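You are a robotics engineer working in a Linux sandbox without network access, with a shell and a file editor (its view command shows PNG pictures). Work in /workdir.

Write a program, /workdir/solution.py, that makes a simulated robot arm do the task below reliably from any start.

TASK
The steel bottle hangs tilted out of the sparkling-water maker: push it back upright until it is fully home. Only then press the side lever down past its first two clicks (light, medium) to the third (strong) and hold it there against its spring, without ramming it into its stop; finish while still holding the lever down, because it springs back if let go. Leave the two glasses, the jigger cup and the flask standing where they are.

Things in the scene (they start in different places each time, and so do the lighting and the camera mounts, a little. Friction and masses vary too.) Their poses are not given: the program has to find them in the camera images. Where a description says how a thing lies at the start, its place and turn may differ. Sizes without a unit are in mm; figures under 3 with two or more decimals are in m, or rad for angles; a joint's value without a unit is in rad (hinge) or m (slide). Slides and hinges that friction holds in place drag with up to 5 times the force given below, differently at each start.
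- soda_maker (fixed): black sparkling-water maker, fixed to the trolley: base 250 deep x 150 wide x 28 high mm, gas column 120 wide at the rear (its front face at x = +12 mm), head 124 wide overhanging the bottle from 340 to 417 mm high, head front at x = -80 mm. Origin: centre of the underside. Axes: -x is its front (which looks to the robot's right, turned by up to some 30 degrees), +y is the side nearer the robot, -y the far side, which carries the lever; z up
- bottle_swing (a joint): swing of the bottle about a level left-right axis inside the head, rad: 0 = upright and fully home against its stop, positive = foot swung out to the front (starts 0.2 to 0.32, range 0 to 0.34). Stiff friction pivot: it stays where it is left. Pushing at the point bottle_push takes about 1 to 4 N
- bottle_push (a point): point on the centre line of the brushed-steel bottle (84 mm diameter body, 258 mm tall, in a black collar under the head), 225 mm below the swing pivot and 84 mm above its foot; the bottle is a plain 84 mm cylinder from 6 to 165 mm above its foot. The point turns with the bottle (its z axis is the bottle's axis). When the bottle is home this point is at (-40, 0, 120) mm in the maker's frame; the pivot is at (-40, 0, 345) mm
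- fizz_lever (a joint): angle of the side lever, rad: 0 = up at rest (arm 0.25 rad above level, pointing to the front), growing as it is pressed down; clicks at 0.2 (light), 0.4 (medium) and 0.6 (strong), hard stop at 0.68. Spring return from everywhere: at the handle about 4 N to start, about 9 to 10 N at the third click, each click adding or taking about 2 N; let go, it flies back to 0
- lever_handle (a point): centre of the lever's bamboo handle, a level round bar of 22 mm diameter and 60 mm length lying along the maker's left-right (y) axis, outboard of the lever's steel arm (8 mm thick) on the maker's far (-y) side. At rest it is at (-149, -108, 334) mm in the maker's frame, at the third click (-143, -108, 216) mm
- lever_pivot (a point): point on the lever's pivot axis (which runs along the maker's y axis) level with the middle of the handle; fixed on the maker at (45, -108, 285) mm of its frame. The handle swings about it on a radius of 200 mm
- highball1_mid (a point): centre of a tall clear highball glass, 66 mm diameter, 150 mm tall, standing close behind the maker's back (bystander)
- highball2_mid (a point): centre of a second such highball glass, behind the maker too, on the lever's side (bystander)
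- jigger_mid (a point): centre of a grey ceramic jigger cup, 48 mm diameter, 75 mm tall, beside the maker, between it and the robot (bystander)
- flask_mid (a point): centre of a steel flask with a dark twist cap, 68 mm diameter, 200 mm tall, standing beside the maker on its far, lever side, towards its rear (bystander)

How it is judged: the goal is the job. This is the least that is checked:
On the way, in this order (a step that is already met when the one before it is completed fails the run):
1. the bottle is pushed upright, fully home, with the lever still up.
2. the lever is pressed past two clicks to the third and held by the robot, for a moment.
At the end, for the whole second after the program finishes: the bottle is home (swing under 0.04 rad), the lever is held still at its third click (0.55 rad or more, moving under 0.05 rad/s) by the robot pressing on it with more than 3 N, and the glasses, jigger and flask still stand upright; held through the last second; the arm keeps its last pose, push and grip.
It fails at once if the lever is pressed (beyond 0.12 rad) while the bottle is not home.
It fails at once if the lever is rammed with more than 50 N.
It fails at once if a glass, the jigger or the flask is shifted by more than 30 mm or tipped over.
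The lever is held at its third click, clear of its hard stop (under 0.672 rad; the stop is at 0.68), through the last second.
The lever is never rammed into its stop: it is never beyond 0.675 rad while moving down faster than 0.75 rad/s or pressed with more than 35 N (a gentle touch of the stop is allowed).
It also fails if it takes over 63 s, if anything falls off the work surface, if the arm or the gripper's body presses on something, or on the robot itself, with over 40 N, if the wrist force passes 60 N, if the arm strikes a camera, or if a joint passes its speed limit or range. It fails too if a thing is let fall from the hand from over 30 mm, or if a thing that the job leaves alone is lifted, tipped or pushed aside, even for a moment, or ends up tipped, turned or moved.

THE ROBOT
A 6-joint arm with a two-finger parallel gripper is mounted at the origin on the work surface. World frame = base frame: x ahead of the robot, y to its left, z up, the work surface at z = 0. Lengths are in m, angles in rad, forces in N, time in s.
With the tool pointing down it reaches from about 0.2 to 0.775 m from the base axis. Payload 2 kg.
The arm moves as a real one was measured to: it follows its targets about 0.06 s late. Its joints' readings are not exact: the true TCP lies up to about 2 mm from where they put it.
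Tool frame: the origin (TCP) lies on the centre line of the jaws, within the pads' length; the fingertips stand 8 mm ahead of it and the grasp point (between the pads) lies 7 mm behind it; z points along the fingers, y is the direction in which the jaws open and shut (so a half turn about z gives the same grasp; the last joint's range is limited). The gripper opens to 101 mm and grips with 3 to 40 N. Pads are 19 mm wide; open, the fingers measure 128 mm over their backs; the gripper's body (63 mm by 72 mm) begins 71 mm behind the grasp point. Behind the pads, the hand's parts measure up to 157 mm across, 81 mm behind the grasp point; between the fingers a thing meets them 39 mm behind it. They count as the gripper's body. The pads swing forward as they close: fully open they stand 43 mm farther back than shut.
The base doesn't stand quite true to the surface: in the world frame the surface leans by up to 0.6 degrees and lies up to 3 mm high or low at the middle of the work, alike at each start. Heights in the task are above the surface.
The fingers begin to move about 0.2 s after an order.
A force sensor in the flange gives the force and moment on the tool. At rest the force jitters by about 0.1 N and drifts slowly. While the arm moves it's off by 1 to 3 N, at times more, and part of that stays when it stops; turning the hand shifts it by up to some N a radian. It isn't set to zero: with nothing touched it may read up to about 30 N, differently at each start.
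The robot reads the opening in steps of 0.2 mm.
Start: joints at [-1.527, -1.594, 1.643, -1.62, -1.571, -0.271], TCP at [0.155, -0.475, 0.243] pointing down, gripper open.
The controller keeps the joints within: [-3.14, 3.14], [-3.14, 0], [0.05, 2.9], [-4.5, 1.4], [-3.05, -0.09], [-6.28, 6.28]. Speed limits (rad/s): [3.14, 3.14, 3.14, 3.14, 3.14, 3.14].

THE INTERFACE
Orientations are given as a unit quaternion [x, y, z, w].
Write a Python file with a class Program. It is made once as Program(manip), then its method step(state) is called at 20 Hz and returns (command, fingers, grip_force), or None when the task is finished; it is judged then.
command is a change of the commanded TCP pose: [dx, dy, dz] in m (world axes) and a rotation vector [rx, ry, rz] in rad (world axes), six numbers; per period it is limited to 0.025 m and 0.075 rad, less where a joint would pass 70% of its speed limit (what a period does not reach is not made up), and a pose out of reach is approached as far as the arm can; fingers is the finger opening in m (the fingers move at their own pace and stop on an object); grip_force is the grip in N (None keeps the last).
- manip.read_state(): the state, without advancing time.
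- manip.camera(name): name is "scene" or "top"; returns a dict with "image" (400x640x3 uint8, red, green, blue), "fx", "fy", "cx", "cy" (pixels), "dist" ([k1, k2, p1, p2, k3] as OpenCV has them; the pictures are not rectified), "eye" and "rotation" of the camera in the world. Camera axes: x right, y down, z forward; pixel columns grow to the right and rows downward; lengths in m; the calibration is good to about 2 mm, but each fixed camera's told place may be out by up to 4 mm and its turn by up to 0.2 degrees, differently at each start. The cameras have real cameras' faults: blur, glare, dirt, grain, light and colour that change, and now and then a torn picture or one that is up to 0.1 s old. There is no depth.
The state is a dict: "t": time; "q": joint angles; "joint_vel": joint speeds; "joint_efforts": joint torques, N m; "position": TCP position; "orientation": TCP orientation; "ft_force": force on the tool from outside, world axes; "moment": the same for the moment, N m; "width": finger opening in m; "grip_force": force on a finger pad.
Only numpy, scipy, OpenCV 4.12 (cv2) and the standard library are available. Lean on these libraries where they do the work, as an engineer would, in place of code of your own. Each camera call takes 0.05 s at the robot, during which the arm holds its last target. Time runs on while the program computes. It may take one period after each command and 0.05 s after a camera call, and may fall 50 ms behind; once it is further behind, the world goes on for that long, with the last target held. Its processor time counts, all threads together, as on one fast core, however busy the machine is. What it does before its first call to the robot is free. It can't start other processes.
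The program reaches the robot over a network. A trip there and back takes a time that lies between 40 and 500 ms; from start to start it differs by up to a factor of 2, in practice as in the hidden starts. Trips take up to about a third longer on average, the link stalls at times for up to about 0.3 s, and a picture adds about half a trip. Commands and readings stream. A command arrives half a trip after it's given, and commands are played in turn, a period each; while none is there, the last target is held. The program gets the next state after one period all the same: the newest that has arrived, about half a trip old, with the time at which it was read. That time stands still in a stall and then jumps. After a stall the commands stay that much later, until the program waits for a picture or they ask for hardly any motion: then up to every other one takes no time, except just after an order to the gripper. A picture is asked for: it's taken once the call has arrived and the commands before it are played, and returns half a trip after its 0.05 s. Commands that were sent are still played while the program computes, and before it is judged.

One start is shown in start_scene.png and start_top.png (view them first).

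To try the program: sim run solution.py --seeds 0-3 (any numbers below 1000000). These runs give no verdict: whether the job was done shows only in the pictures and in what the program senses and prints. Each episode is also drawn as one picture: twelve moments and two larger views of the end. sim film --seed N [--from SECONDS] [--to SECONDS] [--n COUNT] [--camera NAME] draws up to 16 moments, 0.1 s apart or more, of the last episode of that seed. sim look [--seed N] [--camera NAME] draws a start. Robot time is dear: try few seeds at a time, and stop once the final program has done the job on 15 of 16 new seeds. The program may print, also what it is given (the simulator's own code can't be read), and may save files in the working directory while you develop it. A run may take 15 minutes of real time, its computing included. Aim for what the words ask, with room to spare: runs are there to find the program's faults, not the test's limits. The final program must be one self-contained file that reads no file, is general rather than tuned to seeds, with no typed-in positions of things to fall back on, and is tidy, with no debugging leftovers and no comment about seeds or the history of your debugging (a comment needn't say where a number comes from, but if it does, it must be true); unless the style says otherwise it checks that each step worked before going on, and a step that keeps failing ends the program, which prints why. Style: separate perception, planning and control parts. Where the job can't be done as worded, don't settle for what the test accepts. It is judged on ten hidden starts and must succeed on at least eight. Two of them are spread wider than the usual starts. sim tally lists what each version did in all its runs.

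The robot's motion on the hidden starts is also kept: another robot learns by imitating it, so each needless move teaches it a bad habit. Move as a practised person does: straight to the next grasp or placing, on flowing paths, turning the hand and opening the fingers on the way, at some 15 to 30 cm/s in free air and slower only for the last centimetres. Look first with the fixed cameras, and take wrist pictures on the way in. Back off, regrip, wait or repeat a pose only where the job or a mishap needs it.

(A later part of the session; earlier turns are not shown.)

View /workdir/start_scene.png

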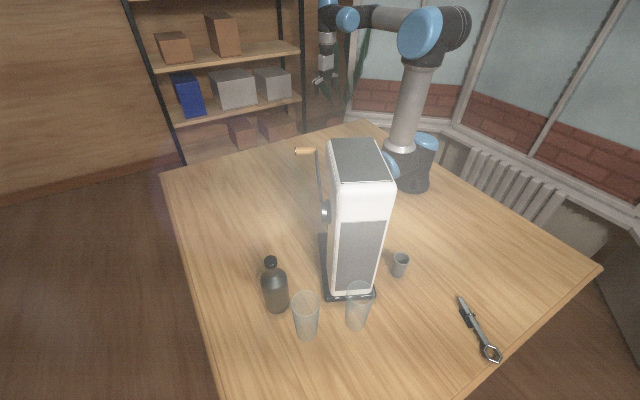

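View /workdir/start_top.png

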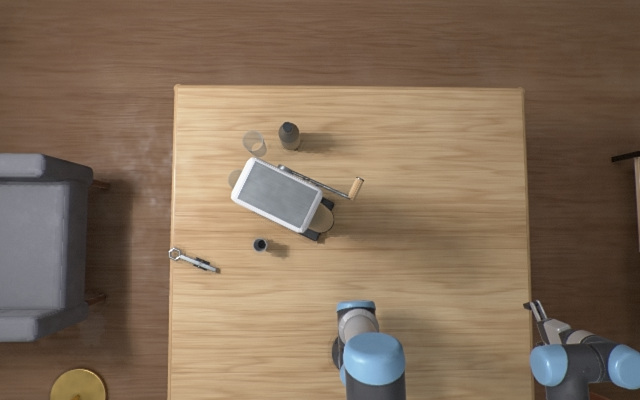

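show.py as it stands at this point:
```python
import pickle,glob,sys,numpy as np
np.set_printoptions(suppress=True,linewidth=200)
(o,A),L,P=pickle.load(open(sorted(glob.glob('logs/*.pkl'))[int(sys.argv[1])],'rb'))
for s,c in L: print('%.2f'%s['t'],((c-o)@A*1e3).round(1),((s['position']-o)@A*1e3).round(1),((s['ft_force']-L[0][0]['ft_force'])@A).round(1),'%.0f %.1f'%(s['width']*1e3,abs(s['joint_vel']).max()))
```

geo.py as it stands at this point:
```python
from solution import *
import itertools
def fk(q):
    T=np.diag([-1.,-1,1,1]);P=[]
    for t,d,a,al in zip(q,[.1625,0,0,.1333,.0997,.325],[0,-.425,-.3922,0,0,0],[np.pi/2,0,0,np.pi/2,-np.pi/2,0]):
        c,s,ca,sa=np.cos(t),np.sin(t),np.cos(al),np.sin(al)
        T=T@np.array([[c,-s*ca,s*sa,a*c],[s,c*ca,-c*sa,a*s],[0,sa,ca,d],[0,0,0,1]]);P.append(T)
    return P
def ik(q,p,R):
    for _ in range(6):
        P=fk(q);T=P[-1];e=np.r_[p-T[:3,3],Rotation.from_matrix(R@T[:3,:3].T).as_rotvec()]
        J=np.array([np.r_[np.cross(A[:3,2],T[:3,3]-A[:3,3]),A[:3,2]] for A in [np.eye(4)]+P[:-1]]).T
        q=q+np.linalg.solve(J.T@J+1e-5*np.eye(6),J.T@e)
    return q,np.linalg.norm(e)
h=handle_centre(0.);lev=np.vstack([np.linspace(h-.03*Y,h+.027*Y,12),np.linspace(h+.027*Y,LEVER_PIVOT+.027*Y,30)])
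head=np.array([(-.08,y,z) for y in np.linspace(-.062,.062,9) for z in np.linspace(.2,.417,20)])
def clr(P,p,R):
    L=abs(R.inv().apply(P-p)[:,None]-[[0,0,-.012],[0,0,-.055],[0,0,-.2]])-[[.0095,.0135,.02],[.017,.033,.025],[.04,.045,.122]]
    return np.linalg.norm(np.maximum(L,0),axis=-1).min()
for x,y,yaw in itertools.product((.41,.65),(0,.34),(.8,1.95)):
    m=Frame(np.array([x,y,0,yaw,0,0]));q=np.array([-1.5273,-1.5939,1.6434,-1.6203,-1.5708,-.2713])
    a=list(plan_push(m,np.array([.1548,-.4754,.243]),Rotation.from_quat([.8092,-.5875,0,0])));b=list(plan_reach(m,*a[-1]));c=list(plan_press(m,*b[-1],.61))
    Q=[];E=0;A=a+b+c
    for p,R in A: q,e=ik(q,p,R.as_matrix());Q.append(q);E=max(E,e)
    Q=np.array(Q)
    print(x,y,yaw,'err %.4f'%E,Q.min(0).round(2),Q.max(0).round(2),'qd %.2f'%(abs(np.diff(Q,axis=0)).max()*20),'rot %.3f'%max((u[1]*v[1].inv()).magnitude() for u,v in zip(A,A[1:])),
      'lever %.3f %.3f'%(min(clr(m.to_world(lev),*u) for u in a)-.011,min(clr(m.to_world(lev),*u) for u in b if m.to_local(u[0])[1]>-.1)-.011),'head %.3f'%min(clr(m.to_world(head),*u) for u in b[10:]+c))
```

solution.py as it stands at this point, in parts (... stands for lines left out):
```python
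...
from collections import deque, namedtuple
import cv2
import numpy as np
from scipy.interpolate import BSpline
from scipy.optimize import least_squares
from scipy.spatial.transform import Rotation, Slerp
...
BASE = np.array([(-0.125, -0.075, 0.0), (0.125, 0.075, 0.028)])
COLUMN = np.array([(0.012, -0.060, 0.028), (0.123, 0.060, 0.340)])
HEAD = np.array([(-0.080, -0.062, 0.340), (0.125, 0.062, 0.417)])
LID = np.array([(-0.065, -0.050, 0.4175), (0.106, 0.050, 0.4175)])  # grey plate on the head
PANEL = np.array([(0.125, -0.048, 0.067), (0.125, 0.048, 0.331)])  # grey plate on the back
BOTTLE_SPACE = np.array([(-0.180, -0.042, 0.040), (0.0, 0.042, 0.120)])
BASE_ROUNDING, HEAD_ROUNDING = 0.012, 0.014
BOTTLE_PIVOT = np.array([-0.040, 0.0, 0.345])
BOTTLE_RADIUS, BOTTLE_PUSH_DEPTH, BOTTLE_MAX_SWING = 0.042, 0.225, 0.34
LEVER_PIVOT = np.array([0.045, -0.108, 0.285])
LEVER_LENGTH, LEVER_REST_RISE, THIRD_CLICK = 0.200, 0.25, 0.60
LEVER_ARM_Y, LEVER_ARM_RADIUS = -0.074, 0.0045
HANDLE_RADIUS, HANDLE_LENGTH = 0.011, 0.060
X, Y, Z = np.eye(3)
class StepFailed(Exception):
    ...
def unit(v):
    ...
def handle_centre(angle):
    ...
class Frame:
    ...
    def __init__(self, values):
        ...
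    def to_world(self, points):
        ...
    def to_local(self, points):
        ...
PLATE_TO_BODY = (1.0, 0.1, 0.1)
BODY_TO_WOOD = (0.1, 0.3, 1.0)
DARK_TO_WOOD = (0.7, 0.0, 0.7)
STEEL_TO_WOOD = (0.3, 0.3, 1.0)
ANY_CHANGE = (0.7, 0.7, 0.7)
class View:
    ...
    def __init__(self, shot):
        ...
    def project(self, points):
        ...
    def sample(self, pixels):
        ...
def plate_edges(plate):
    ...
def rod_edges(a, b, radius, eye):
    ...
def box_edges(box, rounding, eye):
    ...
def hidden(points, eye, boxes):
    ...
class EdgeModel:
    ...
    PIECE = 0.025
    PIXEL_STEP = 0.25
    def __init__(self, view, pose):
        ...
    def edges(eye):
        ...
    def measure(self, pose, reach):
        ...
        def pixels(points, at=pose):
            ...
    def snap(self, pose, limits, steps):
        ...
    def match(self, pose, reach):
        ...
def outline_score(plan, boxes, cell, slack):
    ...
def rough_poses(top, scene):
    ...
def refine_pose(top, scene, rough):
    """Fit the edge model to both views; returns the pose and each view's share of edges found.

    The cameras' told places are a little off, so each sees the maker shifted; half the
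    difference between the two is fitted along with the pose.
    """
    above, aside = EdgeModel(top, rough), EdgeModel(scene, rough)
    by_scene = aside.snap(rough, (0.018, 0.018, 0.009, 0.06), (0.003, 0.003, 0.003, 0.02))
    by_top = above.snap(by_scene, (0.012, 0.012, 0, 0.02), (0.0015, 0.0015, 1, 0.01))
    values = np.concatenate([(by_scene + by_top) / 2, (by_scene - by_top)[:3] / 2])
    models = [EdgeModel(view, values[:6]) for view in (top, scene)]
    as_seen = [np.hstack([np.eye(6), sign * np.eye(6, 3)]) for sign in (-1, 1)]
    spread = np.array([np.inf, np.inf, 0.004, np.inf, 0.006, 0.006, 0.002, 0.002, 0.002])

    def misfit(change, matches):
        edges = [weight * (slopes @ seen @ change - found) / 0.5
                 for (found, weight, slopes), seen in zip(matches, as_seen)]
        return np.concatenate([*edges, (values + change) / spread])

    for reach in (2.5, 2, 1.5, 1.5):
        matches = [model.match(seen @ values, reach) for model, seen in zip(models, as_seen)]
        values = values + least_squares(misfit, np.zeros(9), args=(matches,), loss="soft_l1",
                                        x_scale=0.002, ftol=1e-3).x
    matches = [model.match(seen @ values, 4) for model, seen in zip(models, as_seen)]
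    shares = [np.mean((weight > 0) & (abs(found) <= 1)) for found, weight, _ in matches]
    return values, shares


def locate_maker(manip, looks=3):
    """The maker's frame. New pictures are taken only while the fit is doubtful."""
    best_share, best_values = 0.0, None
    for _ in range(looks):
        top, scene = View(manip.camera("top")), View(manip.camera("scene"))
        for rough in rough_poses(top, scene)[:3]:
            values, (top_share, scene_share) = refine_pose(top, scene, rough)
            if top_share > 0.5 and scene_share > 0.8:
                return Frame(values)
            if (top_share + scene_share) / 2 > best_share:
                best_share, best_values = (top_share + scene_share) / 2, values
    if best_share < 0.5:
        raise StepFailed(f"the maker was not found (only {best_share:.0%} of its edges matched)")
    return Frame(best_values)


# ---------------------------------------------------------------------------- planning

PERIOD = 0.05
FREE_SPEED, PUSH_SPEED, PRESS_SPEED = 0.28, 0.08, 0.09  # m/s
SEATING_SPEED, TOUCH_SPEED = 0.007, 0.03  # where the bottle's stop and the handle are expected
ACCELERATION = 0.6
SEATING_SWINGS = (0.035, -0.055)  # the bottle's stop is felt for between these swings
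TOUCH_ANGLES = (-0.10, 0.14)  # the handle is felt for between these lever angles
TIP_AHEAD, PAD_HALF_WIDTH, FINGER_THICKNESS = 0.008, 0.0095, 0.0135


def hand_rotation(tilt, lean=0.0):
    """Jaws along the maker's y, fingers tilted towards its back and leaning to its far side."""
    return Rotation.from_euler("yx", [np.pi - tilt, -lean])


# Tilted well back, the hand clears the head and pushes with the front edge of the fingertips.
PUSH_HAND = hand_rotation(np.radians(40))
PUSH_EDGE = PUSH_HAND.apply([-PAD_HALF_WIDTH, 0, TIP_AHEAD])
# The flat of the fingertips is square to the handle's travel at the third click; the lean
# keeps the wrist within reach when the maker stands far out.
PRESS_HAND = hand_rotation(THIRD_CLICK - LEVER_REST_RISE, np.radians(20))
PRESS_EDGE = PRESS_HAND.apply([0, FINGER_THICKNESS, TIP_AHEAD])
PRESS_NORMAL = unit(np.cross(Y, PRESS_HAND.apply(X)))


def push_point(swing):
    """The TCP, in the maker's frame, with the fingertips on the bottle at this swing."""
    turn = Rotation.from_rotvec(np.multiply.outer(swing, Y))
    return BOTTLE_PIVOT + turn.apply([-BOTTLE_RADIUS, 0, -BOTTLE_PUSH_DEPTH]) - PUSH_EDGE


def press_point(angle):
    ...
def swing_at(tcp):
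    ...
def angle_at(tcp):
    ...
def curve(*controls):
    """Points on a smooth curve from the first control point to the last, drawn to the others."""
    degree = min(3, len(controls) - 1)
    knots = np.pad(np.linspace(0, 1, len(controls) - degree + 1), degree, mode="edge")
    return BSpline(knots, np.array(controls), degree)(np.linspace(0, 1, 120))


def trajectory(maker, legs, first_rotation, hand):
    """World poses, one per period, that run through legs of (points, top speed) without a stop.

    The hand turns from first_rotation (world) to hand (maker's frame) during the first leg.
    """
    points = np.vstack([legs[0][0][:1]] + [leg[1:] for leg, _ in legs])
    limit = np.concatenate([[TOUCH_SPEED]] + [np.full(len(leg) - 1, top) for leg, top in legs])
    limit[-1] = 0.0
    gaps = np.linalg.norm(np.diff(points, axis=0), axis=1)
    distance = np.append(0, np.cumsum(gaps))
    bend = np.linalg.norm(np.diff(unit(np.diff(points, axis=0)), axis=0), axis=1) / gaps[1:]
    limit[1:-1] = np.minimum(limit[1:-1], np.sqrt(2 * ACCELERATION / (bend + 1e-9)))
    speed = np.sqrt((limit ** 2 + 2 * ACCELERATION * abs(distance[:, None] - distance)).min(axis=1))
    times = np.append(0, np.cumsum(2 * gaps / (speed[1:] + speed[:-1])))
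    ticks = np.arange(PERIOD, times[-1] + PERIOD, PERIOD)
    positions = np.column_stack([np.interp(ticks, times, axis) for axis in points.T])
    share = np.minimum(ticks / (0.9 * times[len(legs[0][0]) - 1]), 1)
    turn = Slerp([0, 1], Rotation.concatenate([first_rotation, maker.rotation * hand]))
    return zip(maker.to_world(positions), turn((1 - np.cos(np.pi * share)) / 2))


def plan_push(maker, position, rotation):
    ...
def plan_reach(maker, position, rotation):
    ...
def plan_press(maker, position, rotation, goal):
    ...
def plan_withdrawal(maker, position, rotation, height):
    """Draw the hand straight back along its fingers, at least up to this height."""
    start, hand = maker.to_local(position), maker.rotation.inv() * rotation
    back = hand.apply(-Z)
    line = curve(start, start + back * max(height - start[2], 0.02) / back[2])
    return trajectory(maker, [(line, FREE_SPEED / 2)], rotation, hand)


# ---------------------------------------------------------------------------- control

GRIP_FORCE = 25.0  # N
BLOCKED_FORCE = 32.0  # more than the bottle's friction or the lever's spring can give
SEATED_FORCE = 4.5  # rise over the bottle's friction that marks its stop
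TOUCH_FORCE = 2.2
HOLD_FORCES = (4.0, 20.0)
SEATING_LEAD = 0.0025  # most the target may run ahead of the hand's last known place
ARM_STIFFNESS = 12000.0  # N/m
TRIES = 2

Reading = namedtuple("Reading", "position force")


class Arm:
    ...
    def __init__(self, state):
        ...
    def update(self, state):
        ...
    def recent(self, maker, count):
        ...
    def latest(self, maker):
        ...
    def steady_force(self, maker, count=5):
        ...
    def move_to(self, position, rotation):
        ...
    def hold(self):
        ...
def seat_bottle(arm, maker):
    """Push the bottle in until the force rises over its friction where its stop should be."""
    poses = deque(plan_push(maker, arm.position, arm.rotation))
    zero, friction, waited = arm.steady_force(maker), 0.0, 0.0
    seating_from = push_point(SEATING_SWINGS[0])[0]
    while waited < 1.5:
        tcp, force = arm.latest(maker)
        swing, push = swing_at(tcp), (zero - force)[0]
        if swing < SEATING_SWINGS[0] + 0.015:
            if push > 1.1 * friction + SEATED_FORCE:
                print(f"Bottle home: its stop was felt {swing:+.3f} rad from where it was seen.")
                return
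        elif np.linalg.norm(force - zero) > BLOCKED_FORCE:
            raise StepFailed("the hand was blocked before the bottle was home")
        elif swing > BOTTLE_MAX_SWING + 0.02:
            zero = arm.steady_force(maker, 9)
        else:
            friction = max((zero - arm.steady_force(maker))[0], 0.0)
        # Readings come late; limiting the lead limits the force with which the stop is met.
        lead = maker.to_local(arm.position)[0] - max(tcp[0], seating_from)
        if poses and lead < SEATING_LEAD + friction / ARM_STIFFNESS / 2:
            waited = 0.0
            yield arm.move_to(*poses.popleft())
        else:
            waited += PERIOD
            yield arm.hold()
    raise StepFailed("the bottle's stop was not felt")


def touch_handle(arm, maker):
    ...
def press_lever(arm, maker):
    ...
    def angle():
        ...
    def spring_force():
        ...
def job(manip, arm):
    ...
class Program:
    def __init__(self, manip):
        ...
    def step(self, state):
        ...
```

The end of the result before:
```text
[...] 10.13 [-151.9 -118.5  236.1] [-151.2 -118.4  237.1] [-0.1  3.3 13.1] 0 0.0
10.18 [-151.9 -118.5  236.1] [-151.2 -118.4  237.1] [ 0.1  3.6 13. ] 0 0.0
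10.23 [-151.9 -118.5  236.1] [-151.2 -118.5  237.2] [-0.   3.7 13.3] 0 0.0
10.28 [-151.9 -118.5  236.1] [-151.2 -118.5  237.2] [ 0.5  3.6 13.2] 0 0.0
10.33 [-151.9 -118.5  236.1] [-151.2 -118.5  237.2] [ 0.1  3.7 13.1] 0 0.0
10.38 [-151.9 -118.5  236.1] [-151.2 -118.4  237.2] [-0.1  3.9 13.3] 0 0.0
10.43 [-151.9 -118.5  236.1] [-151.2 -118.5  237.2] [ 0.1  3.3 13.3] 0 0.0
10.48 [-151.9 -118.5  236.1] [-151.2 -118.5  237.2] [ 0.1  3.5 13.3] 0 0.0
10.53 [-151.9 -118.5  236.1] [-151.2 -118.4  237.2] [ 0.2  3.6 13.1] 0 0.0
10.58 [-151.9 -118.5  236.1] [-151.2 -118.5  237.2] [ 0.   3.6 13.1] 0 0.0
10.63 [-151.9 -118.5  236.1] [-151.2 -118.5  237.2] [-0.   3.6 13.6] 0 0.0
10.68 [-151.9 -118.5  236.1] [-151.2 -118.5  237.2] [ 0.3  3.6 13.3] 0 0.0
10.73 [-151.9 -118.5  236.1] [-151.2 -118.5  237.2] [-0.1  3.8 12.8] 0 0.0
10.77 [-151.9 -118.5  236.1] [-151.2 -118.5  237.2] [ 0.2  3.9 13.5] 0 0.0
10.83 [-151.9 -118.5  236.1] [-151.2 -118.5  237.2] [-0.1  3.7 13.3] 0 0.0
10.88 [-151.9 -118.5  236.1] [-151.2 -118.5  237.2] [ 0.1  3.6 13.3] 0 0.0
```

```bash
cd /workdir; python3 - <<'E'
s=open('p_tail.py').read()
def between(a,b,new):
    global s
    i=s.index(a); j=s.index(b,i); s=s[:i]+new+s[j:]
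def rep(a,b):
    global s
    assert s.count(a)==1,a
    s=s.replace(a,b)
between('def hand_rotation','# The flat of','''def hand_rotation(tilt, lean=0.0):
    """Jaws along the maker's y, fingers tilted towards its back and leaning to its far side."""
    return Rotation.from_euler("x", -lean) * Rotation.from_euler("y", np.pi - tilt)


def push_hand(swing):
    """The hand turns with the bottle, tilted enough for its body to clear bottle and head."""
    return hand_rotation(np.radians(32) - swing)


''')
rep("np.radians(20))","np.radians(27))")
rep('''    return BOTTLE_PIVOT + turn.apply([-BOTTLE_RADIUS, 0, -BOTTLE_PUSH_DEPTH]) - PUSH_EDGE''',
'''    front_edge = push_hand(swing).apply([-PAD_HALF_WIDTH, 0, TIP_AHEAD])
    return BOTTLE_PIVOT + turn.apply([-BOTTLE_RADIUS, 0, -BOTTLE_PUSH_DEPTH]) - front_edge''')
rep("ACCELERATION = 0.6\n","ACCELERATION = 0.6\nTURN_SPEED = 0.8  # rad/s, mean over a leg\nBASE_CLEARANCE = 0.42  # the way to the bottle bows out towards this distance from the base\n")
between('def trajectory','# ---------------------------------------------------------------------------- control','''def trajectory(maker, rotation, legs):
    """World poses, one per period, that start at rotation and run through legs without a stop."""
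    rotations = Rotation.concatenate([rotation] + [maker.rotation * leg.hand for leg in legs])
    turns = (rotations[1:] * rotations[:-1].inv()).magnitude()
    points = np.vstack([legs[0].points[:1]] + [leg.points[1:] for leg in legs])
    ends = np.cumsum([0] + [len(leg.points) - 1 for leg in legs])
    steps = np.diff(points, axis=0)
    gaps = np.linalg.norm(steps, axis=1)
    distance = np.append(0, np.cumsum(gaps))

    tops = np.minimum([leg.speed for leg in legs],
                      TURN_SPEED * np.diff(distance[ends]) / (turns + 1e-9))
    bend = np.linalg.norm(np.diff(unit(steps), axis=0), axis=1) / gaps[1:]
    limit = np.minimum(np.repeat(tops, np.diff(ends))[1:], np.sqrt(2 * ACCELERATION / (bend + 1e-9)))
    limit = np.concatenate([[TOUCH_SPEED], limit, [0.0]])
    speed = np.sqrt((limit ** 2 + 2 * ACCELERATION * abs(distance[:, None] - distance)).min(axis=1))
    times = np.append(0, np.cumsum(2 * gaps / (speed[1:] + speed[:-1])))

    ticks = np.arange(PERIOD, times[-1] + PERIOD, PERIOD)
    positions = np.column_stack([np.interp(ticks, times, axis) for axis in points.T])
    share, leg_number = np.modf(np.interp(ticks, times[ends], np.arange(len(ends))))
    turn = Slerp(np.arange(len(ends)), rotations)
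    return zip(maker.to_world(positions), turn(leg_number + (1 - np.cos(np.pi * share)) / 2))


def plan_push(maker, position, rotation):
    """Fly in front of the bottle, swing it in and creep on through where its stop should be."""
    clear = BOTTLE_MAX_SWING + 0.04
    arc = push_point(np.linspace(clear, SEATING_SWINGS[0], 120))
    lead_in = arc[0] + 0.07 * unit(arc[0] - arc[1])
    midway = (position + maker.to_world(lead_in)) / 2
    midway[:2] *= max(1.0, BASE_CLEARANCE / np.linalg.norm(midway[:2]))
    approach = curve(maker.to_local(position), maker.to_local(midway), lead_in, arc[0])
    return trajectory(maker, rotation, [
        Leg(approach, FREE_SPEED, push_hand(clear)),
        Leg(arc, PUSH_SPEED, push_hand(SEATING_SWINGS[0])),
        Leg(push_point(np.linspace(*SEATING_SWINGS, 120)), SEATING_SPEED, push_hand(0.0))])


def plan_reach(maker, position, rotation):
    """Come down on the handle; from the bottle, first rise beside the lever and arch over it."""
    start = maker.to_local(position)
    touch = press_point(np.linspace(*TOUCH_ANGLES, 60))
    above = touch[0]
    rise = [start + [-0.05, 0, 0.04], above + [-0.01, 0.1, -0.05], above + [0, 0.075, 0.025]]
    arch = curve(start, *(rise if start[2] < above[2] else []),
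                 above + 0.025 * unit(above - touch[1]), above)
    return trajectory(maker, rotation, [Leg(arch, FREE_SPEED, PRESS_HAND),
                                        Leg(touch, TOUCH_SPEED, PRESS_HAND)])


def plan_press(maker, position, rotation, goal):
    """Follow the handle's arc from where the hand is to the goal angle, easing in at the end."""
    arc = press_point(np.linspace(angle_at(maker.to_local(position)), goal, 100))
    return trajectory(maker, rotation, [Leg(arc[:92], PRESS_SPEED, PRESS_HAND),
                                        Leg(arc[91:], TOUCH_SPEED, PRESS_HAND)])


def plan_withdrawal(maker, position, rotation, height):
    """Draw the hand straight back along its fingers, at least up to this height."""
    start, hand = maker.to_local(position), maker.rotation.inv() * rotation
    back = hand.apply(-Z)
    line = curve(start, start + back * max(height - start[2], 0.02) / back[2])
    return trajectory(maker, rotation, [Leg(line, FREE_SPEED / 2, hand)])


''')
rep("0.008, 0.0095, 0.0135\n",'''0.008, 0.0095, 0.0135

# A stretch of path in the maker's frame, its top speed, and the hand's rotation at its end.
Leg = namedtuple("Leg", "points speed hand")
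''')
rep("= 0.007, 0.03","= 0.006, 0.03"); rep("SEATING_LEAD = 0.0025","SEATING_LEAD = 0.0022"); rep("= 32.0","= 35.0")
rep("zero, friction, waited = arm.steady_force(maker), 0.0, 0.0","zero, friction, waited = arm.steady_force(maker), 0.0, 0.0")
between("        swing, push = swing_at","        elif np.linalg.norm(force - zero) > BLOCKED_FORCE:",'''        swing, resisted = swing_at(tcp), [False]
        if swing < SEATING_SWINGS[0] + 0.015:
            resisted = (zero - arm.recent(maker, 4).force)[:, 0] > 1.1 * friction + SEATED_FORCE
            if all(resisted):
                print(f"Bottle home: its stop was felt {swing:+.3f} rad from where it was expected.")
                return
''')
rep("if poses and lead <","if poses and not resisted[-1] and lead <")
open('p_tail.py','w').write(s)
E
cat p_head.py p_tail.py > solution.py; cat solution.py dbg_tail.py > dbg.py; sed -i 's/(.41,.65),(0,.34),(.8,1.95)/(.41,.64),(0,.34),(.8,1.92)/' geo.py; python3 geo.py
cat > summ.py <<'E'
import pickle,glob,sys
from solution import *
for f in sorted(glob.glob('logs/*.pkl'))[-int(sys.argv[1]):]:
    (o,A),L,P=pickle.load(open(f,'rb'))
    p=np.array([(s['position']-o)@A for s,c in L]);F=np.array([s['ft_force']@A for s,c in L]);t=np.array([s['t'] for s,c in L])
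    sw=swing_at(p);an=angle_at(p);k=np.where(p[:,2]<.14,sw,9).argmin();i=np.arange(len(p))
    z=np.median(F[(i<k)&(sw>.34)&(sw<.45)],0);drag=np.median((z-F)[(i<k)&(sw<.1)&(sw>.03),0])
    on=(i>k)&(p[:,1]<-.115);z2=np.median(F[on&(an<-.05)],0);ft=((F-z2)*np.cross(Y,unit(handle_centre(an)-LEVER_PIVOT))).sum(1)
    m=on&(an>.08)&(an<.55);a=an[m];w=2*np.pi/.2
    c=np.linalg.lstsq(np.c_[a*0+1,a,np.sin(w*a),np.cos(w*a)],ft[m],rcond=None)[0];ph=np.arctan2(-c[3],c[2])/w
    tr=(i>k)&(p[:,2]>.15)&(p[:,1]>-.11)
    print(o.round(3),'drag %.1f stop %.1fN at %+.3f | transit %.1fN | touch %+.3f clickphase %+.3f amp %.1f final-by-clicks %.3f F %.1f maxgap %.2f'%(drag,(z-F)[k-3:k+3,0].max(),sw[k],np.linalg.norm(F[tr]-np.median(F[tr],0),axis=1).max(),an[on&(ft>2.5)&(an>-.06)][0],ph,np.hypot(c[2],c[3]),an[-1]-ph,ft[-1],np.diff(t[1:]).max()))
E
sim run dbg.py --seeds 3-7 | grep -v drawn; python3 summ.py 8; ls pics
```

```text
0.41 0 0.8 err 0.0000 [-1.52 -2.3   1.65 -1.93 -1.57 -1.84] [-1.03 -1.6   2.38 -1.19 -1.04 -0.27] qd 1.24 rot 0.051 lever 0.026 0.029 head 0.040
0.41 0 1.92 err 0.0000 [-1.52 -1.63  1.23 -1.66 -1.57 -1.84] [-0.66 -1.37  1.74 -1.07 -1.   -1.02] qd 0.56 rot 0.026 lever 0.026 0.029 head 0.040
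0.41 0.34 0.8 err 0.0000 [-1.52 -2.3   1.65 -2.54 -1.71 -1.84] [ 0.3  -1.6   2.54 -1.46 -1.22  0.99] qd 1.55 rot 0.030 lever 0.026 0.029 head 0.040
0.41 0.34 1.92 err 0.0000 [-1.52 -1.82  1.48 -2.12 -1.57 -1.84] [-0.01 -1.48  1.92 -1.52 -1.05 -0.37] qd 0.65 rot 0.026 lever 0.026 0.029 head 0.040
0.64 0 0.8 err 0.0000 [-1.52 -1.77  1.54 -2.4  -1.57 -1.83] [-0.59 -1.47  2.   -1.61 -1.02  0.18] qd 1.30 rot 0.040 lever 0.026 0.029 head 0.040
0.64 0 1.92 err 0.0000 [-1.52 -1.6   0.28 -1.62 -1.57 -1.83] [-0.47 -0.81  1.65 -0.99 -0.99 -0.83] qd 0.90 rot 0.026 lever 0.026 0.029 head 0.040
0.64 0.34 0.8 err 0.0000 [-1.52 -1.89  1.54 -2.63 -1.67 -1.84] [ 0.14 -1.42  2.07 -1.58 -1.2   0.9 ] qd 1.21 rot 0.028 lever 0.026 0.029 head 0.040
0.64 0.34 1.92 err 0.0000 [-1.52 -1.72  0.71 -1.98 -1.57 -1.84] [-0.01 -0.96  1.78 -1.48 -1.05 -0.36] qd 0.81 rot 0.026 lever 0.026 0.029 head 0.040
seed 3: ran (13.07 s, 0.12 s of it while the program computed)
  peaks (forces smoothed over 0.04 s; joint_speed as a share of its limit): {'wrist_N': 17.07, 'joint_speed': 0.22}
  printed:
    maker [ 0.469  0.195 -0.003] [ 1.737 -0.005  0.019] t 0.4417
    Bottle home: its stop was felt -0.008 rad from where it was expected.
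    Lever held at its third click: 0.603 rad, 9.1 N.
seed 4: ran (12.98 s, 0.1 s of it while the program computed)
  peaks (forces smoothed over 0.04 s; joint_speed as a share of its limit): {'wrist_N': 30.04, 'joint_speed': 0.32}
  printed:
    maker [ 0.486  0.149 -0.001] [ 1.203 -0.     0.014] t 0.4083
    Bottle home: its stop was felt -0.009 rad from where it was expected.
    Lever held at its third click: 0.607 rad, 10.7 N.
seed 5: ran (12.66 s, 0.11 s of it while the program computed)
  peaks (forces smoothed over 0.04 s; joint_speed as a share of its limit): {'wrist_N': 19.73, 'joint_speed': 0.22}
  printed:
    maker [ 0.464  0.231 -0.006] [ 1.716 -0.     0.014] t 0.4
    Bottle home: its stop was felt -0.001 rad from where it was expected.
    Lever held at its third click: 0.604 rad, 8.3 N.
seed 6: ran (13.5 s, 0.1 s of it while the program computed)
  peaks (forces smoothed over 0.04 s; joint_speed as a share of its limit): {'wrist_N': 26.35, 'joint_speed': 0.26}
  printed:
    maker [ 0.547  0.183 -0.   ] [ 1.488e+00 -1.000e-03  1.500e-02] t 0.5083
    Bottle home: its stop was felt -0.004 rad from where it was expected.
    Lever held at its third click: 0.606 rad, 9.7 N.
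seed 7: ran (13.68 s, 0.07 s of it while the program computed)
  peaks (forces smoothed over 0.04 s; joint_speed as a share of its limit): {'wrist_N': 43.61, 'joint_speed': 0.34}
  printed:
    maker [ 0.549  0.218 -0.003] [ 1.051 -0.005  0.013] t 0.45
    Bottle home: its stop was felt -0.017 rad from where it was expected.
    Lever held at its third click: 0.607 rad, 9.5 N.
5 run
[ 0.594  0.064 -0.006] drag 3.3 stop 17.4N at +0.005 | transit 4.3N | touch -0.010 clickphase -0.003 amp 2.3 final-by-clicks 0.596 F 9.3 maxgap 0.15
[ 0.535  0.178 -0.005] drag 3.7 stop 21.4N at +0.008 | transit 3.4N | touch -0.010 clickphase -0.010 amp 1.7 final-by-clicks 0.602 F 9.7 maxgap 0.07
[ 0.584  0.143 -0.004] drag 3.1 stop 25.6N at -0.008 | transit 2.8N | touch +0.010 clickphase +0.011 amp 2.4 final-by-clicks 0.597 F 10.3 maxgap 0.08
[ 0.547  0.183 -0.   ] drag 5.4 stop 22.9N at -0.005 | transit 3.0N | touch +0.011 clickphase +0.006 amp 2.2 final-by-clicks 0.604 F 9.8 maxgap 0.25
[ 0.464  0.231 -0.006] drag 5.3 stop 18.6N at -0.001 | transit 3.8N | touch -0.022 clickphase -0.012 amp 2.0 final-by-clicks 0.591 F 9.0 maxgap 0.12
[ 0.486  0.149 -0.001] drag 5.1 stop 25.9N at -0.010 | transit 3.0N | touch +0.012 clickphase +0.009 amp 2.0 final-by-clicks 0.603 F 11.0 maxgap 0.24
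[ 0.469  0.195 -0.003] drag 3.8 stop 14.6N at -0.008 | transit 4.4N | touch -0.003 clickphase -0.004 amp 2.3 final-by-clicks 0.599 F 9.1 maxgap 0.12
[ 0.549  0.218 -0.003] drag 4.1 stop 35.0N at -0.018 | transit 2.5N | touch +0.010 clickphase +0.015 amp 2.3 final-by-clicks 0.594 F 9.6 maxgap 0.29
film_17_13.png
film_20_0.png
film_20_1.png
film_20_2.png
film_25_3.png
film_25_4.png
film_25_5.png
film_25_6.png
film_25_7.png
look_1.png
```

```bash
cd /workdir; python3 show.py -1 | awk '$1>3.4 && $1<7.6' | awk '$1>6 || NR%4==0'
```

View /workdir/pics/film_25_7.png

```text
3.56 [-133.6   -0.   135.2] [-156.3    0.   147. ] [-0.3  0.7 -0.3] -0 0.3
3.75 [-118.7    0.   129.2] [-142.9    0.   139.6] [-2.7 -0.6  0.3] -0 0.5
3.95 [-104.2    0.   124.4] [-128.7   -0.1  132.9] [-6.8 -1.6  1.3] 0 0.5
4.16 [-101.4   -0.   123.6] [-113.3   -0.2  126.9] [-8.8 -1.7  0.3] 0 0.3
4.35 [-100.2    0.   123.3] [-102.7   -0.3  123.8] [-6.1 -2.3  1.7] 0 0.1
4.56 [-99.   0. 123.] [-101.2   -0.3  123.5] [-6.3 -2.   1.5] 0 0.0
4.75 [-97.9   0.  122.7] [-100.1   -0.3  123.2] [-5.8 -2.2  1.7] 0 0.0
4.94 [-96.7   0.  122.4] [-99.   -0.3 122.9] [-6.3 -2.   2.3] 0 0.0
5.15 [-95.6   0.  122.1] [-97.8  -0.3 122.6] [-6.6 -2.5  2.5] 0 0.0
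5.36 [-94.4   0.  121.8] [-96.5  -0.3 122.3] [-6.9 -1.9  2.1] 0 0.0
5.55 [-93.2   0.  121.5] [-95.4  -0.4 122.1] [-6.2 -1.8  2. ] 0 0.0
5.75 [-92.1  -0.  121.2] [-94.2  -0.4 121.8] [-6.4 -2.3  2.7] 0 0.0
5.96 [-90.9   0.  120.9] [-93.   -0.4 121.5] [-6.6 -2.   2.4] 0 0.0
6.01 [-90.6   0.  120.9] [-92.7  -0.4 121.4] [-6.3 -2.5  2.7] 0 0.0
6.05 [-90.3  -0.  120.8] [-92.5  -0.4 121.4] [-6.3 -2.3  2.3] 0 0.0
6.10 [-90.    0.  120.8] [-92.2  -0.4 121.3] [-7.1 -2.   2.9] 0 0.0
6.15 [-89.7   0.  120.7] [-91.9  -0.4 121.2] [-6.  -2.4  2.5] 0 0.0
6.18 [-89.4   0.  120.6] [-91.7  -0.4 121.2] [-6.  -2.   2.1] 0 0.0
6.24 [-89.1   0.  120.6] [-91.4  -0.4 121.1] [-6.4 -2.   2.5] 0 0.0
6.30 [-88.8  -0.  120.5] [-91.1  -0.4 121.1] [-8.9 -1.7  4.4] 0 0.0
6.35 [-88.8  -0.  120.5] [-90.9  -0.5 121. ] [-13.   -0.7   7.5] 0 0.0
6.40 [-88.8  -0.  120.5] [-90.8  -0.6 120.9] [-17.3   1.7  10.9] 0 0.0
6.45 [-88.8  -0.  120.5] [-90.6  -0.6 120.9] [-21.9   3.5  14.4] 0 0.0
6.50 [-91.   -0.  122.3] [-90.5  -0.7 120.9] [-26.9   5.4  18.5] 0 0.0
6.55 [-93.5  -0.  124.5] [-90.4  -0.7 120.8] [-31.4   7.6  22.1] 0 0.0
6.61 [-97.3  -0.1 128.1] [-90.3  -0.8 120.8] [-37.1  10.1  27.1] 0 0.0
6.65 [-101.9   -0.2  132.9] [-90.3  -0.8 120.8] [-36.7  10.3  27.1] 0 0.0
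6.70 [-107.1   -0.4  139.3] [-91.1  -0.5 121.4] [-9.  -1.  -1.3] 0 0.1
6.75 [-112.8   -0.8  147.2] [-92.4  -0.1 123.1] [-2.8 -0.9 -0.4] 0 0.2
6.81 [-118.6   -1.3  156.8] [-95.8  -0.  126.4] [-2.7 -1.5 -0.3] -0 0.3
6.85 [-124.3   -2.1  168.2] [-99.2  -0.  129.8] [-2.5 -1.9 -0.4] -0 0.3
6.91 [-129.6   -3.   181. ] [-104.9   -0.2  136.3] [-2.2 -0.5 -0.8] -0 0.4
6.96 [-134.1   -4.1  194.2] [-110.4   -0.5  143.5] [-4.1 -0.1 -0.3] -0 0.5
7.00 [-137.7   -5.3  207.6] [-115.1   -0.9  150.8] [-2.3 -0.9 -0.9] -0 0.5
7.06 [-140.8   -6.6  221.2] [-121.8   -1.7  163. ] [-3.7  0.6  0.2] -0 0.6
7.09 [-143.3   -8.1  234.9] [-125.5   -2.3  170.9] [-2.7 -0.1 -1.1] -0 0.6
7.14 [-145.2   -9.6  248.7] [-130.6   -3.3  183.8] [-2.9 -0.5  0.1] -0 0.6
7.19 [-146.8  -11.2  262.5] [-134.9   -4.5  197.2] [-2.6 -0.9  0.6] -0 0.5
7.23 [-147.9  -13.   276.4] [-137.9   -5.6  208.5] [-3.7  0.4  1.5] -0 0.4
7.30 [-148.8  -14.9  290.2] [-141.7   -7.3  226.7] [-2.1 -1.6  1.8] -0 0.4
7.35 [-149.4  -16.9  304.1] [-144.    -8.8  240.4] [-0.3 -1.6 -0.2] -0 0.4
7.41 [-149.8  -19.2  317.9] [-146.1  -10.7  256.5] [-3.3  0.   0.2] -0 0.5
7.45 [-150.   -21.9  331.6] [-147.2  -12.1  268.1] [-2.9 -0.5 -0.5] -0 0.5
7.50 [-149.8  -25.2  345.2] [-148.3  -13.8  281.9] [-2.9  0.3 -0.2] -0 0.5
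7.56 [-149.2  -29.5  358.5] [-149.2  -16.1  298. ] [-1.7 -0.8  0.9] -0 0.5
7.59 [-148.1  -35.5  371. ] [-149.5  -17.5  307.3] [-1.3 -0.5  1.2] -0 0.5
```

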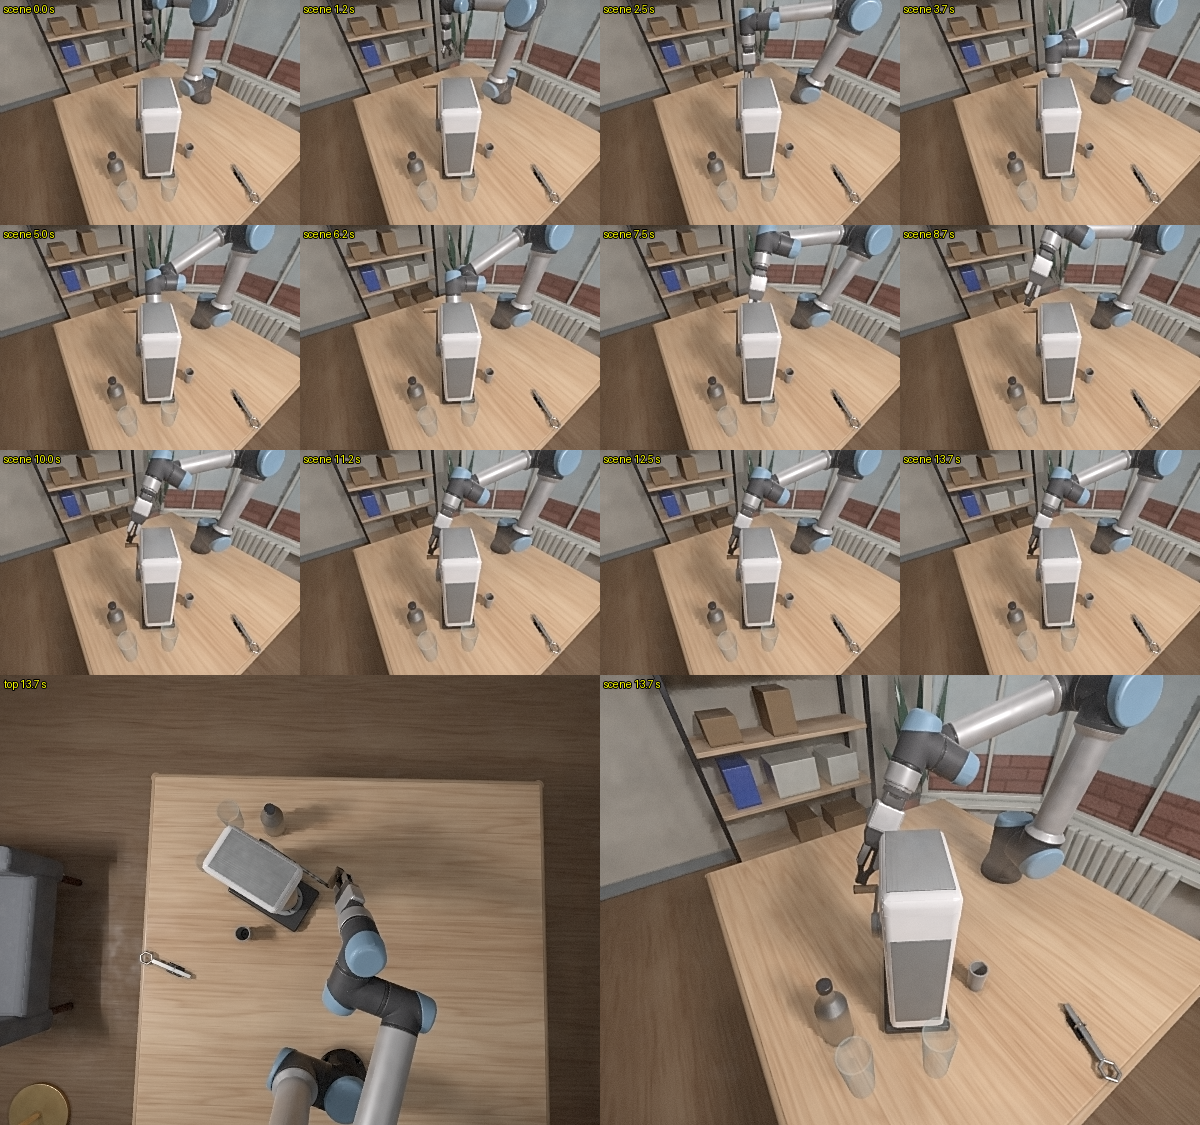

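```bash
cd /workdir; python3 - <<'E'
s=open('p_tail.py').read()
def rep(a,b):
    global s
    assert s.count(a)==1,a
    s=s.replace(a,b)
rep("    lead_in = arc","""    # Creeping slightly upwards, the way the hand gives, keeps the fingers from wedging at the stop.
    seat = push_point(np.linspace(*SEATING_SWINGS, 120))
    seat[:, 2] += 0.5 * (seat[:, 0] - seat[0, 0])
    lead_in = arc""")
rep("Leg(push_point(np.linspace(*SEATING_SWINGS, 120)), ","Leg(seat, ")
rep("(0.035, -0.055)","(0.028, -0.055)");rep("0.0022","0.0020");rep("1.1 * friction","1.3 * friction")
open('p_tail.py','w').write(s)
E
cat p_head.py p_tail.py > solution.py; cat solution.py dbg_tail.py > dbg.py
sim run dbg.py --seeds 7 | grep -v drawn; python3 show.py -1 | awk '$1>3.9 && $1<6.7' | awk 'NR%2==0'; sim run dbg.py --seeds 8-11 | grep -v drawn; python3 summ.py 5
```

```bash
cd /workdir; cat > stress.py <<'E'
import pickle,glob
from solution import *
rng=np.random.default_rng(0)
D=[pickle.load(open(f,'rb')) for f in sorted(glob.glob('data/s*.pkl'))]
class M:
    def __init__(s,d,mode): s.d=d;s.mode=mode;s.n=0;s.c=rng.uniform([240,130],[380,260])
    def camera(s,n):
        s.n+=1;c=dict(s.d[n]);im=c['image'].astype(np.float32)
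        if s.mode=='glare':
            y,x=np.mgrid[:400,:640];im+=130*np.exp(-((x-s.c[0])**2+(y-s.c[1])**2)/2/60**2)[...,None]
        if s.mode=='dark': im=im*.4+rng.normal(0,5,im.shape)
        if s.mode=='blur': im=cv2.GaussianBlur(im,(0,0),1.4)+rng.normal(0,6,im.shape)
        if s.mode=='tear'+n and s.n<=2: r=int(s.c[1]);im[r:]=np.roll(im[r:],rng.choice([-14,-7,-4,4,7,14]),1)
        c['image']=im.clip(0,255).astype(np.uint8);return c
P=np.array([handle_centre(0.),push_point(0.)])
ref=[locate_maker(M(d,'')).to_world(P) for d in D]
for mode in ('glare','dark','blur','teartop','tearscene'):
    o=[]
    for d,r in zip(D,ref):
        m=M(d,mode)
        try: o.append('%.1f/%d'%(1e3*np.linalg.norm(locate_maker(m).to_world(P)-r,axis=1).max(),m.n//2))
        except StepFailed: o.append('FAIL')
    print(mode,*o)
E
OMP_NUM_THREADS=1 python3 stress.py
```

```text
seed 7: ran (13.65 s, 0.07 s of it while the program computed)
  peaks (forces smoothed over 0.04 s; joint_speed as a share of its limit): {'wrist_N': 22.1, 'joint_speed': 0.34}
  printed:
    maker [ 0.549  0.218 -0.003] [ 1.051 -0.005  0.013] t 0.45
    Bottle home: its stop was felt -0.017 rad from where it was expected.
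    Lever held at its third click: 0.607 rad, 10.0 N.
1 run
3.95 [-103.7   -0.   124.3] [-128.7   -0.1  132.9] [-6.8 -1.7  1.3] -0 0.5
4.06 [-100.5   -0.   123.4] [-120.8   -0.1  129.6] [-5.3 -1.9 -0.7] 0 0.4
4.16 [-99.9   0.  123.5] [-113.3   -0.2  126.9] [-8.9 -1.8  0.1] 0 0.3
4.25 [-99.3   0.  123.6] [-106.4   -0.2  124.7] [-7.1 -2.5 -0.4] 0 0.2
4.35 [-98.7  -0.  123.8] [-101.5   -0.3  123.4] [-6.1 -2.5  1.3] 0 0.1
4.46 [-98.2   0.  123.9] [-100.4   -0.3  123.3] [-6.3 -3.1 -0.6] 0 0.0
4.56 [-97.6   0.  124. ] [-100.    -0.2  123.3] [-7.  -2.7 -1.6] 0 0.0
4.65 [-97.3  -0.  124.1] [-99.5  -0.2 123.4] [-6.8 -3.  -2.7] 0 0.0
4.75 [-96.7  -0.  124.3] [-99.   -0.2 123.4] [-6.9 -3.  -3.4] 0 0.0
4.86 [-96.1   0.  124.4] [-98.4  -0.1 123.5] [-7.1 -2.4 -3.5] 0 0.0
4.94 [-95.5   0.  124.5] [-97.9  -0.  123.5] [-7.5 -2.2 -3.6] 0 0.0
5.05 [-95.   -0.  124.7] [-97.3  -0.  123.6] [-7.6 -2.1 -3.6] 0 0.0
5.15 [-94.4   0.  124.8] [-96.7   0.  123.8] [-7.9 -2.2 -3.8] 0 0.0
5.26 [-93.8   0.  125. ] [-96.1   0.1 123.9] [-7.9 -1.6 -3.8] 0 0.0
5.36 [-93.2   0.  125.1] [-95.5   0.1 124. ] [-8.2 -1.3 -4.6] 0 0.0
5.45 [-92.6  -0.  125.3] [-95.    0.1 124.1] [-7.5 -1.4 -4.4] 0 0.0
5.55 [-92.1   0.  125.5] [-94.4   0.1 124.3] [-7.6 -0.9 -4.9] 0 0.0
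5.65 [-91.5  -0.  125.6] [-93.8   0.1 124.4] [-8.3 -1.1 -4.9] 0 0.0
5.75 [-90.9  -0.  125.8] [-93.3   0.1 124.5] [-7.8 -1.3 -4.4] 0 0.0
5.85 [-90.3  -0.  125.9] [-92.7   0.1 124.7] [-7.9 -0.9 -4.6] 0 0.0
5.96 [-89.7   0.  126.1] [-92.    0.1 124.9] [-8.  -0.8 -4.9] 0 0.0
6.05 [-89.2  -0.  126.2] [-91.5   0.2 125. ] [-7.7 -1.2 -5.2] 0 0.0
6.15 [-88.6   0.  126.4] [-91.    0.2 125.1] [-8.7 -1.2 -5.3] 0 0.0
6.24 [-88.6   0.  126.4] [-90.8   0.1 125.1] [-14.   -0.1  -4. ] 0 0.0
6.35 [-88.6   0.  126.4] [-90.5   0.1 125.1] [-20.6   1.2  -1.5] 0 0.0
6.45 [-93.3  -0.  130.4] [-90.4   0.  125.1] [-24.4   3.    0.2] 0 0.0
6.55 [-101.7   -0.2  138.8] [-90.5  -0.  125.1] [-23.5   2.6   0. ] 0 0.0
6.65 [-112.7   -0.8  153. ] [-92.2   0.1 128.5] [-0.5 -2.3  1.3] -0 0.2
seed 8: ran (13.29 s, 0.11 s of it while the program computed)
  peaks (forces smoothed over 0.04 s; joint_speed as a share of its limit): {'wrist_N': 20.89, 'joint_speed': 0.32}
  printed:
    maker [0.462 0.124 0.   ] [ 1.211 -0.003  0.016] t 0.5583
    Bottle home: its stop was felt -0.011 rad from where it was expected.
    Lever held at its third click: 0.608 rad, 9.4 N.
seed 9: ran (11.94 s, 0.12 s of it while the program computed)
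  peaks (forces smoothed over 0.04 s; joint_speed as a share of its limit): {'wrist_N': 16.92, 'joint_speed': 0.22}
  printed:
    maker [ 0.472  0.084 -0.003] [ 1.68  -0.005  0.023] t 0.4333
    Bottle home: its stop was felt +0.005 rad from where it was expected.
    Lever held at its third click: 0.603 rad, 9.4 N.
seed 10: ran (12.82 s, 0.12 s of it while the program computed)
  peaks (forces smoothed over 0.04 s; joint_speed as a share of its limit): {'wrist_N': 20.45, 'joint_speed': 0.33}
  printed:
    maker [ 0.524  0.129 -0.002] [ 1.134 -0.004  0.012] t 0.4
    Bottle home: its stop was felt -0.007 rad from where it was expected.
    Lever held at its third click: 0.607 rad, 9.7 N.
seed 11: ran (13.34 s, 0.12 s of it while the program computed)
  peaks (forces smoothed over 0.04 s; joint_speed as a share of its limit): {'wrist_N': 20.65, 'joint_speed': 0.33}
  printed:
    maker [ 0.504  0.112 -0.001] [ 1.15e+00 -1.00e-03  1.20e-02] t 0.5
    Bottle home: its stop was felt -0.015 rad from where it was expected.
    Lever held at its third click: 0.608 rad, 10.0 N.
4 run
[ 0.549  0.218 -0.003] drag 5.0 stop 22.4N at -0.017 | transit 2.6N | touch +0.012 clickphase +0.015 amp 2.0 final-by-clicks 0.596 F 9.8 maxgap 0.29
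[ 0.472  0.084 -0.003] drag 4.4 stop 15.0N at +0.005 | transit 3.1N | touch -0.013 clickphase -0.010 amp 2.3 final-by-clicks 0.602 F 9.5 maxgap 0.06
[ 0.524  0.129 -0.002] drag 4.9 stop 20.8N at -0.007 | transit 4.7N | touch +0.010 clickphase +0.011 amp 1.9 final-by-clicks 0.599 F 9.4 maxgap 0.29
[0.462 0.124 0.   ] drag 4.1 stop 20.7N at -0.011 | transit 3.4N | touch +0.016 clickphase +0.018 amp 1.9 final-by-clicks 0.597 F 10.0 maxgap 0.27
[ 0.504  0.112 -0.001] drag 5.9 stop 21.7N at -0.015 | transit 3.7N | touch +0.016 clickphase +0.017 amp 1.9 final-by-clicks 0.601 F 9.8 maxgap 0.23
```

```text
glare 0.2/1 0.9/3 1.4/1 0.9/3 0.6/1 0.5/1 1.1/1 0.6/1 1.5/3 2.5/3 1.0/1 1.4/3 1.4/1 0.8/1 3.2/1 1.6/3
dark 0.7/1 0.8/1 0.7/1 0.7/1 1.3/1 1.3/1 0.5/1 0.8/1 0.7/1 0.9/1 0.5/1 1.0/1 0.8/1 0.8/2 1.2/1 0.6/1
blur 2.1/1 3.2/1 2.3/2 1.8/1 3.0/1 2.0/1 5.5/1 0.9/1 3.2/1 2.4/2 2.7/1 0.6/1 8.6/1 0.7/3 2.8/1 3.8/3
teartop 1.6/1 1.0/1 4.8/1 0.3/1 10.2/1 16.5/1 18.7/1 0.8/1 0.0/2 0.4/1 15.7/1 5.6/1 1.8/1 4.9/1 0.0/1 1.3/1
tearscene 0.0/2 0.0/2 0.0/2 0.0/2 7.1/1 0.0/2 0.0/2 0.0/2 0.0/2 0.0/2 0.0/2 0.0/2 0.0/2 0.0/2 0.0/2 0.0/2
```

```bash
cd /workdir; python3 - <<'E'
def rep(a,b):
    global s
    assert s.count(a)==1,a
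    s=s.replace(a,b)
s=open('p_head.py').read()+open('p_tail.py').read()
rep("returns the pose and each view's share of edges found.","returns the pose and a confidence (1 is enough).")
rep("    return values, shares\n",'''    strain = np.nanmax(abs(values) / spread / [1, 1, 2.5, 1, 4.5, 4.5, 2.5, 2.5, 2.5])
    return values[:6], min(shares[0] / 0.55, shares[1] / 0.8) / max(strain, 1.0)
''')
rep("    strain = np.nanmax(abs(values) / spread / [1, 1, 2.5, 1, 4.5, 4.5, 2.5, 2.5, 2.5])\n",
"""    # A torn picture shows as too much lean, or as cameras that disagree too much.
    strain = max(np.linalg.norm(values[4:6]) / 0.027, np.linalg.norm(values[6:8]) / 0.0045)
""")
i=s.index("    best_share, best_values = 0.0");j=s.index("# ------",i)
s=s[:i]+'''    best_pose, best_confidence = None, 0.0
    for _ in range(looks):
        top, scene = View(manip.camera("top")), View(manip.camera("scene"))
        for rough in rough_poses(top, scene)[:2]:
            pose, confidence = refine_pose(top, scene, rough)
            if confidence >= 1:
                return Frame(pose)
            if confidence > best_confidence:
                best_pose, best_confidence = pose, confidence
    if best_confidence < 0.4:
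        raise StepFailed(f"the maker was not found in the pictures (confidence {best_confidence:.2f})")
    return Frame(best_pose)


'''+s[j:]
open('solution.py','w').write(s)
E
rm p_head.py p_tail.py; OMP_NUM_THREADS=1 python3 stress.py
cat solution.py dbg_tail.py > dbg.py; cat dbg.py - > fault.py <<'E'
def _wrong(fn,d):
    n=[0]
    def g(arm,maker):
        n[0]+=1
        if n[0]==1: maker=Frame(np.r_[maker.to_world(np.array(d)),maker.rotation.as_euler('zxy')])
        return fn(arm,maker)
    return g
seat_bottle=_wrong(seat_bottle,[-.02,0,0]); press_lever=_wrong(press_lever,[-.035,0,0])
E
sim run fault.py --seeds 12
```

```text
glare 0.2/1 0.9/3 1.4/1 0.9/3 0.6/1 0.5/1 1.1/1 0.6/1 1.5/3 2.3/3 1.0/1 1.4/3 1.4/3 0.8/3 3.2/1 2.0/3
dark 0.7/1 0.8/1 0.7/1 0.7/1 1.3/1 1.3/1 0.5/1 0.8/1 0.7/1 1.2/2 1.1/1 1.5/1 0.5/1 0.6/3 0.9/1 1.4/2
blur 2.2/1 2.2/1 2.6/1 0.7/1 1.9/1 3.5/1 1.0/2 0.7/3 3.4/3 0.8/3 1.0/1 3.0/2 2.4/2 2.1/3 1.4/1 1.8/3
teartop 0.0/1 0.0/2 3.1/1 3.5/1 0.0/2 0.0/2 0.0/1 0.0/1 5.9/1 0.0/2 0.0/2 0.0/2 5.3/1 0.0/2 0.4/1 0.0/2
tearscene 0.0/2 4.8/1 0.0/2 0.0/2 0.0/2 0.0/2 0.0/2 0.0/2 0.0/2 0.0/2 0.0/2 0.0/2 0.0/2 0.0/2 0.0/2 0.0/2
seed 12: ran (24.37 s, 0.27 s of it while the program computed)
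  peaks (forces smoothed over 0.04 s; joint_speed as a share of its limit): {'wrist_N': 13.18, 'joint_speed': 0.33}
  printed:
    maker [ 0.456  0.282 -0.005] [ 1.508 -0.004  0.015] t 0.4
    Trying again: the bottle's stop was not felt.
    maker [ 0.456  0.282 -0.005] [ 1.507 -0.003  0.015] t 10.8583
    Bottle home: its stop was felt +0.015 rad from where it was expected.
    Trying again: the lever's handle was not felt.
    maker [ 0.456  0.282 -0.005] [ 1.507 -0.003  0.015] t 18.45
    Lever held at its third click: 0.603 rad, 9.4 N.
seed 12 drawn, picture: /workdir/pics/film_31_12.png
1 run
```

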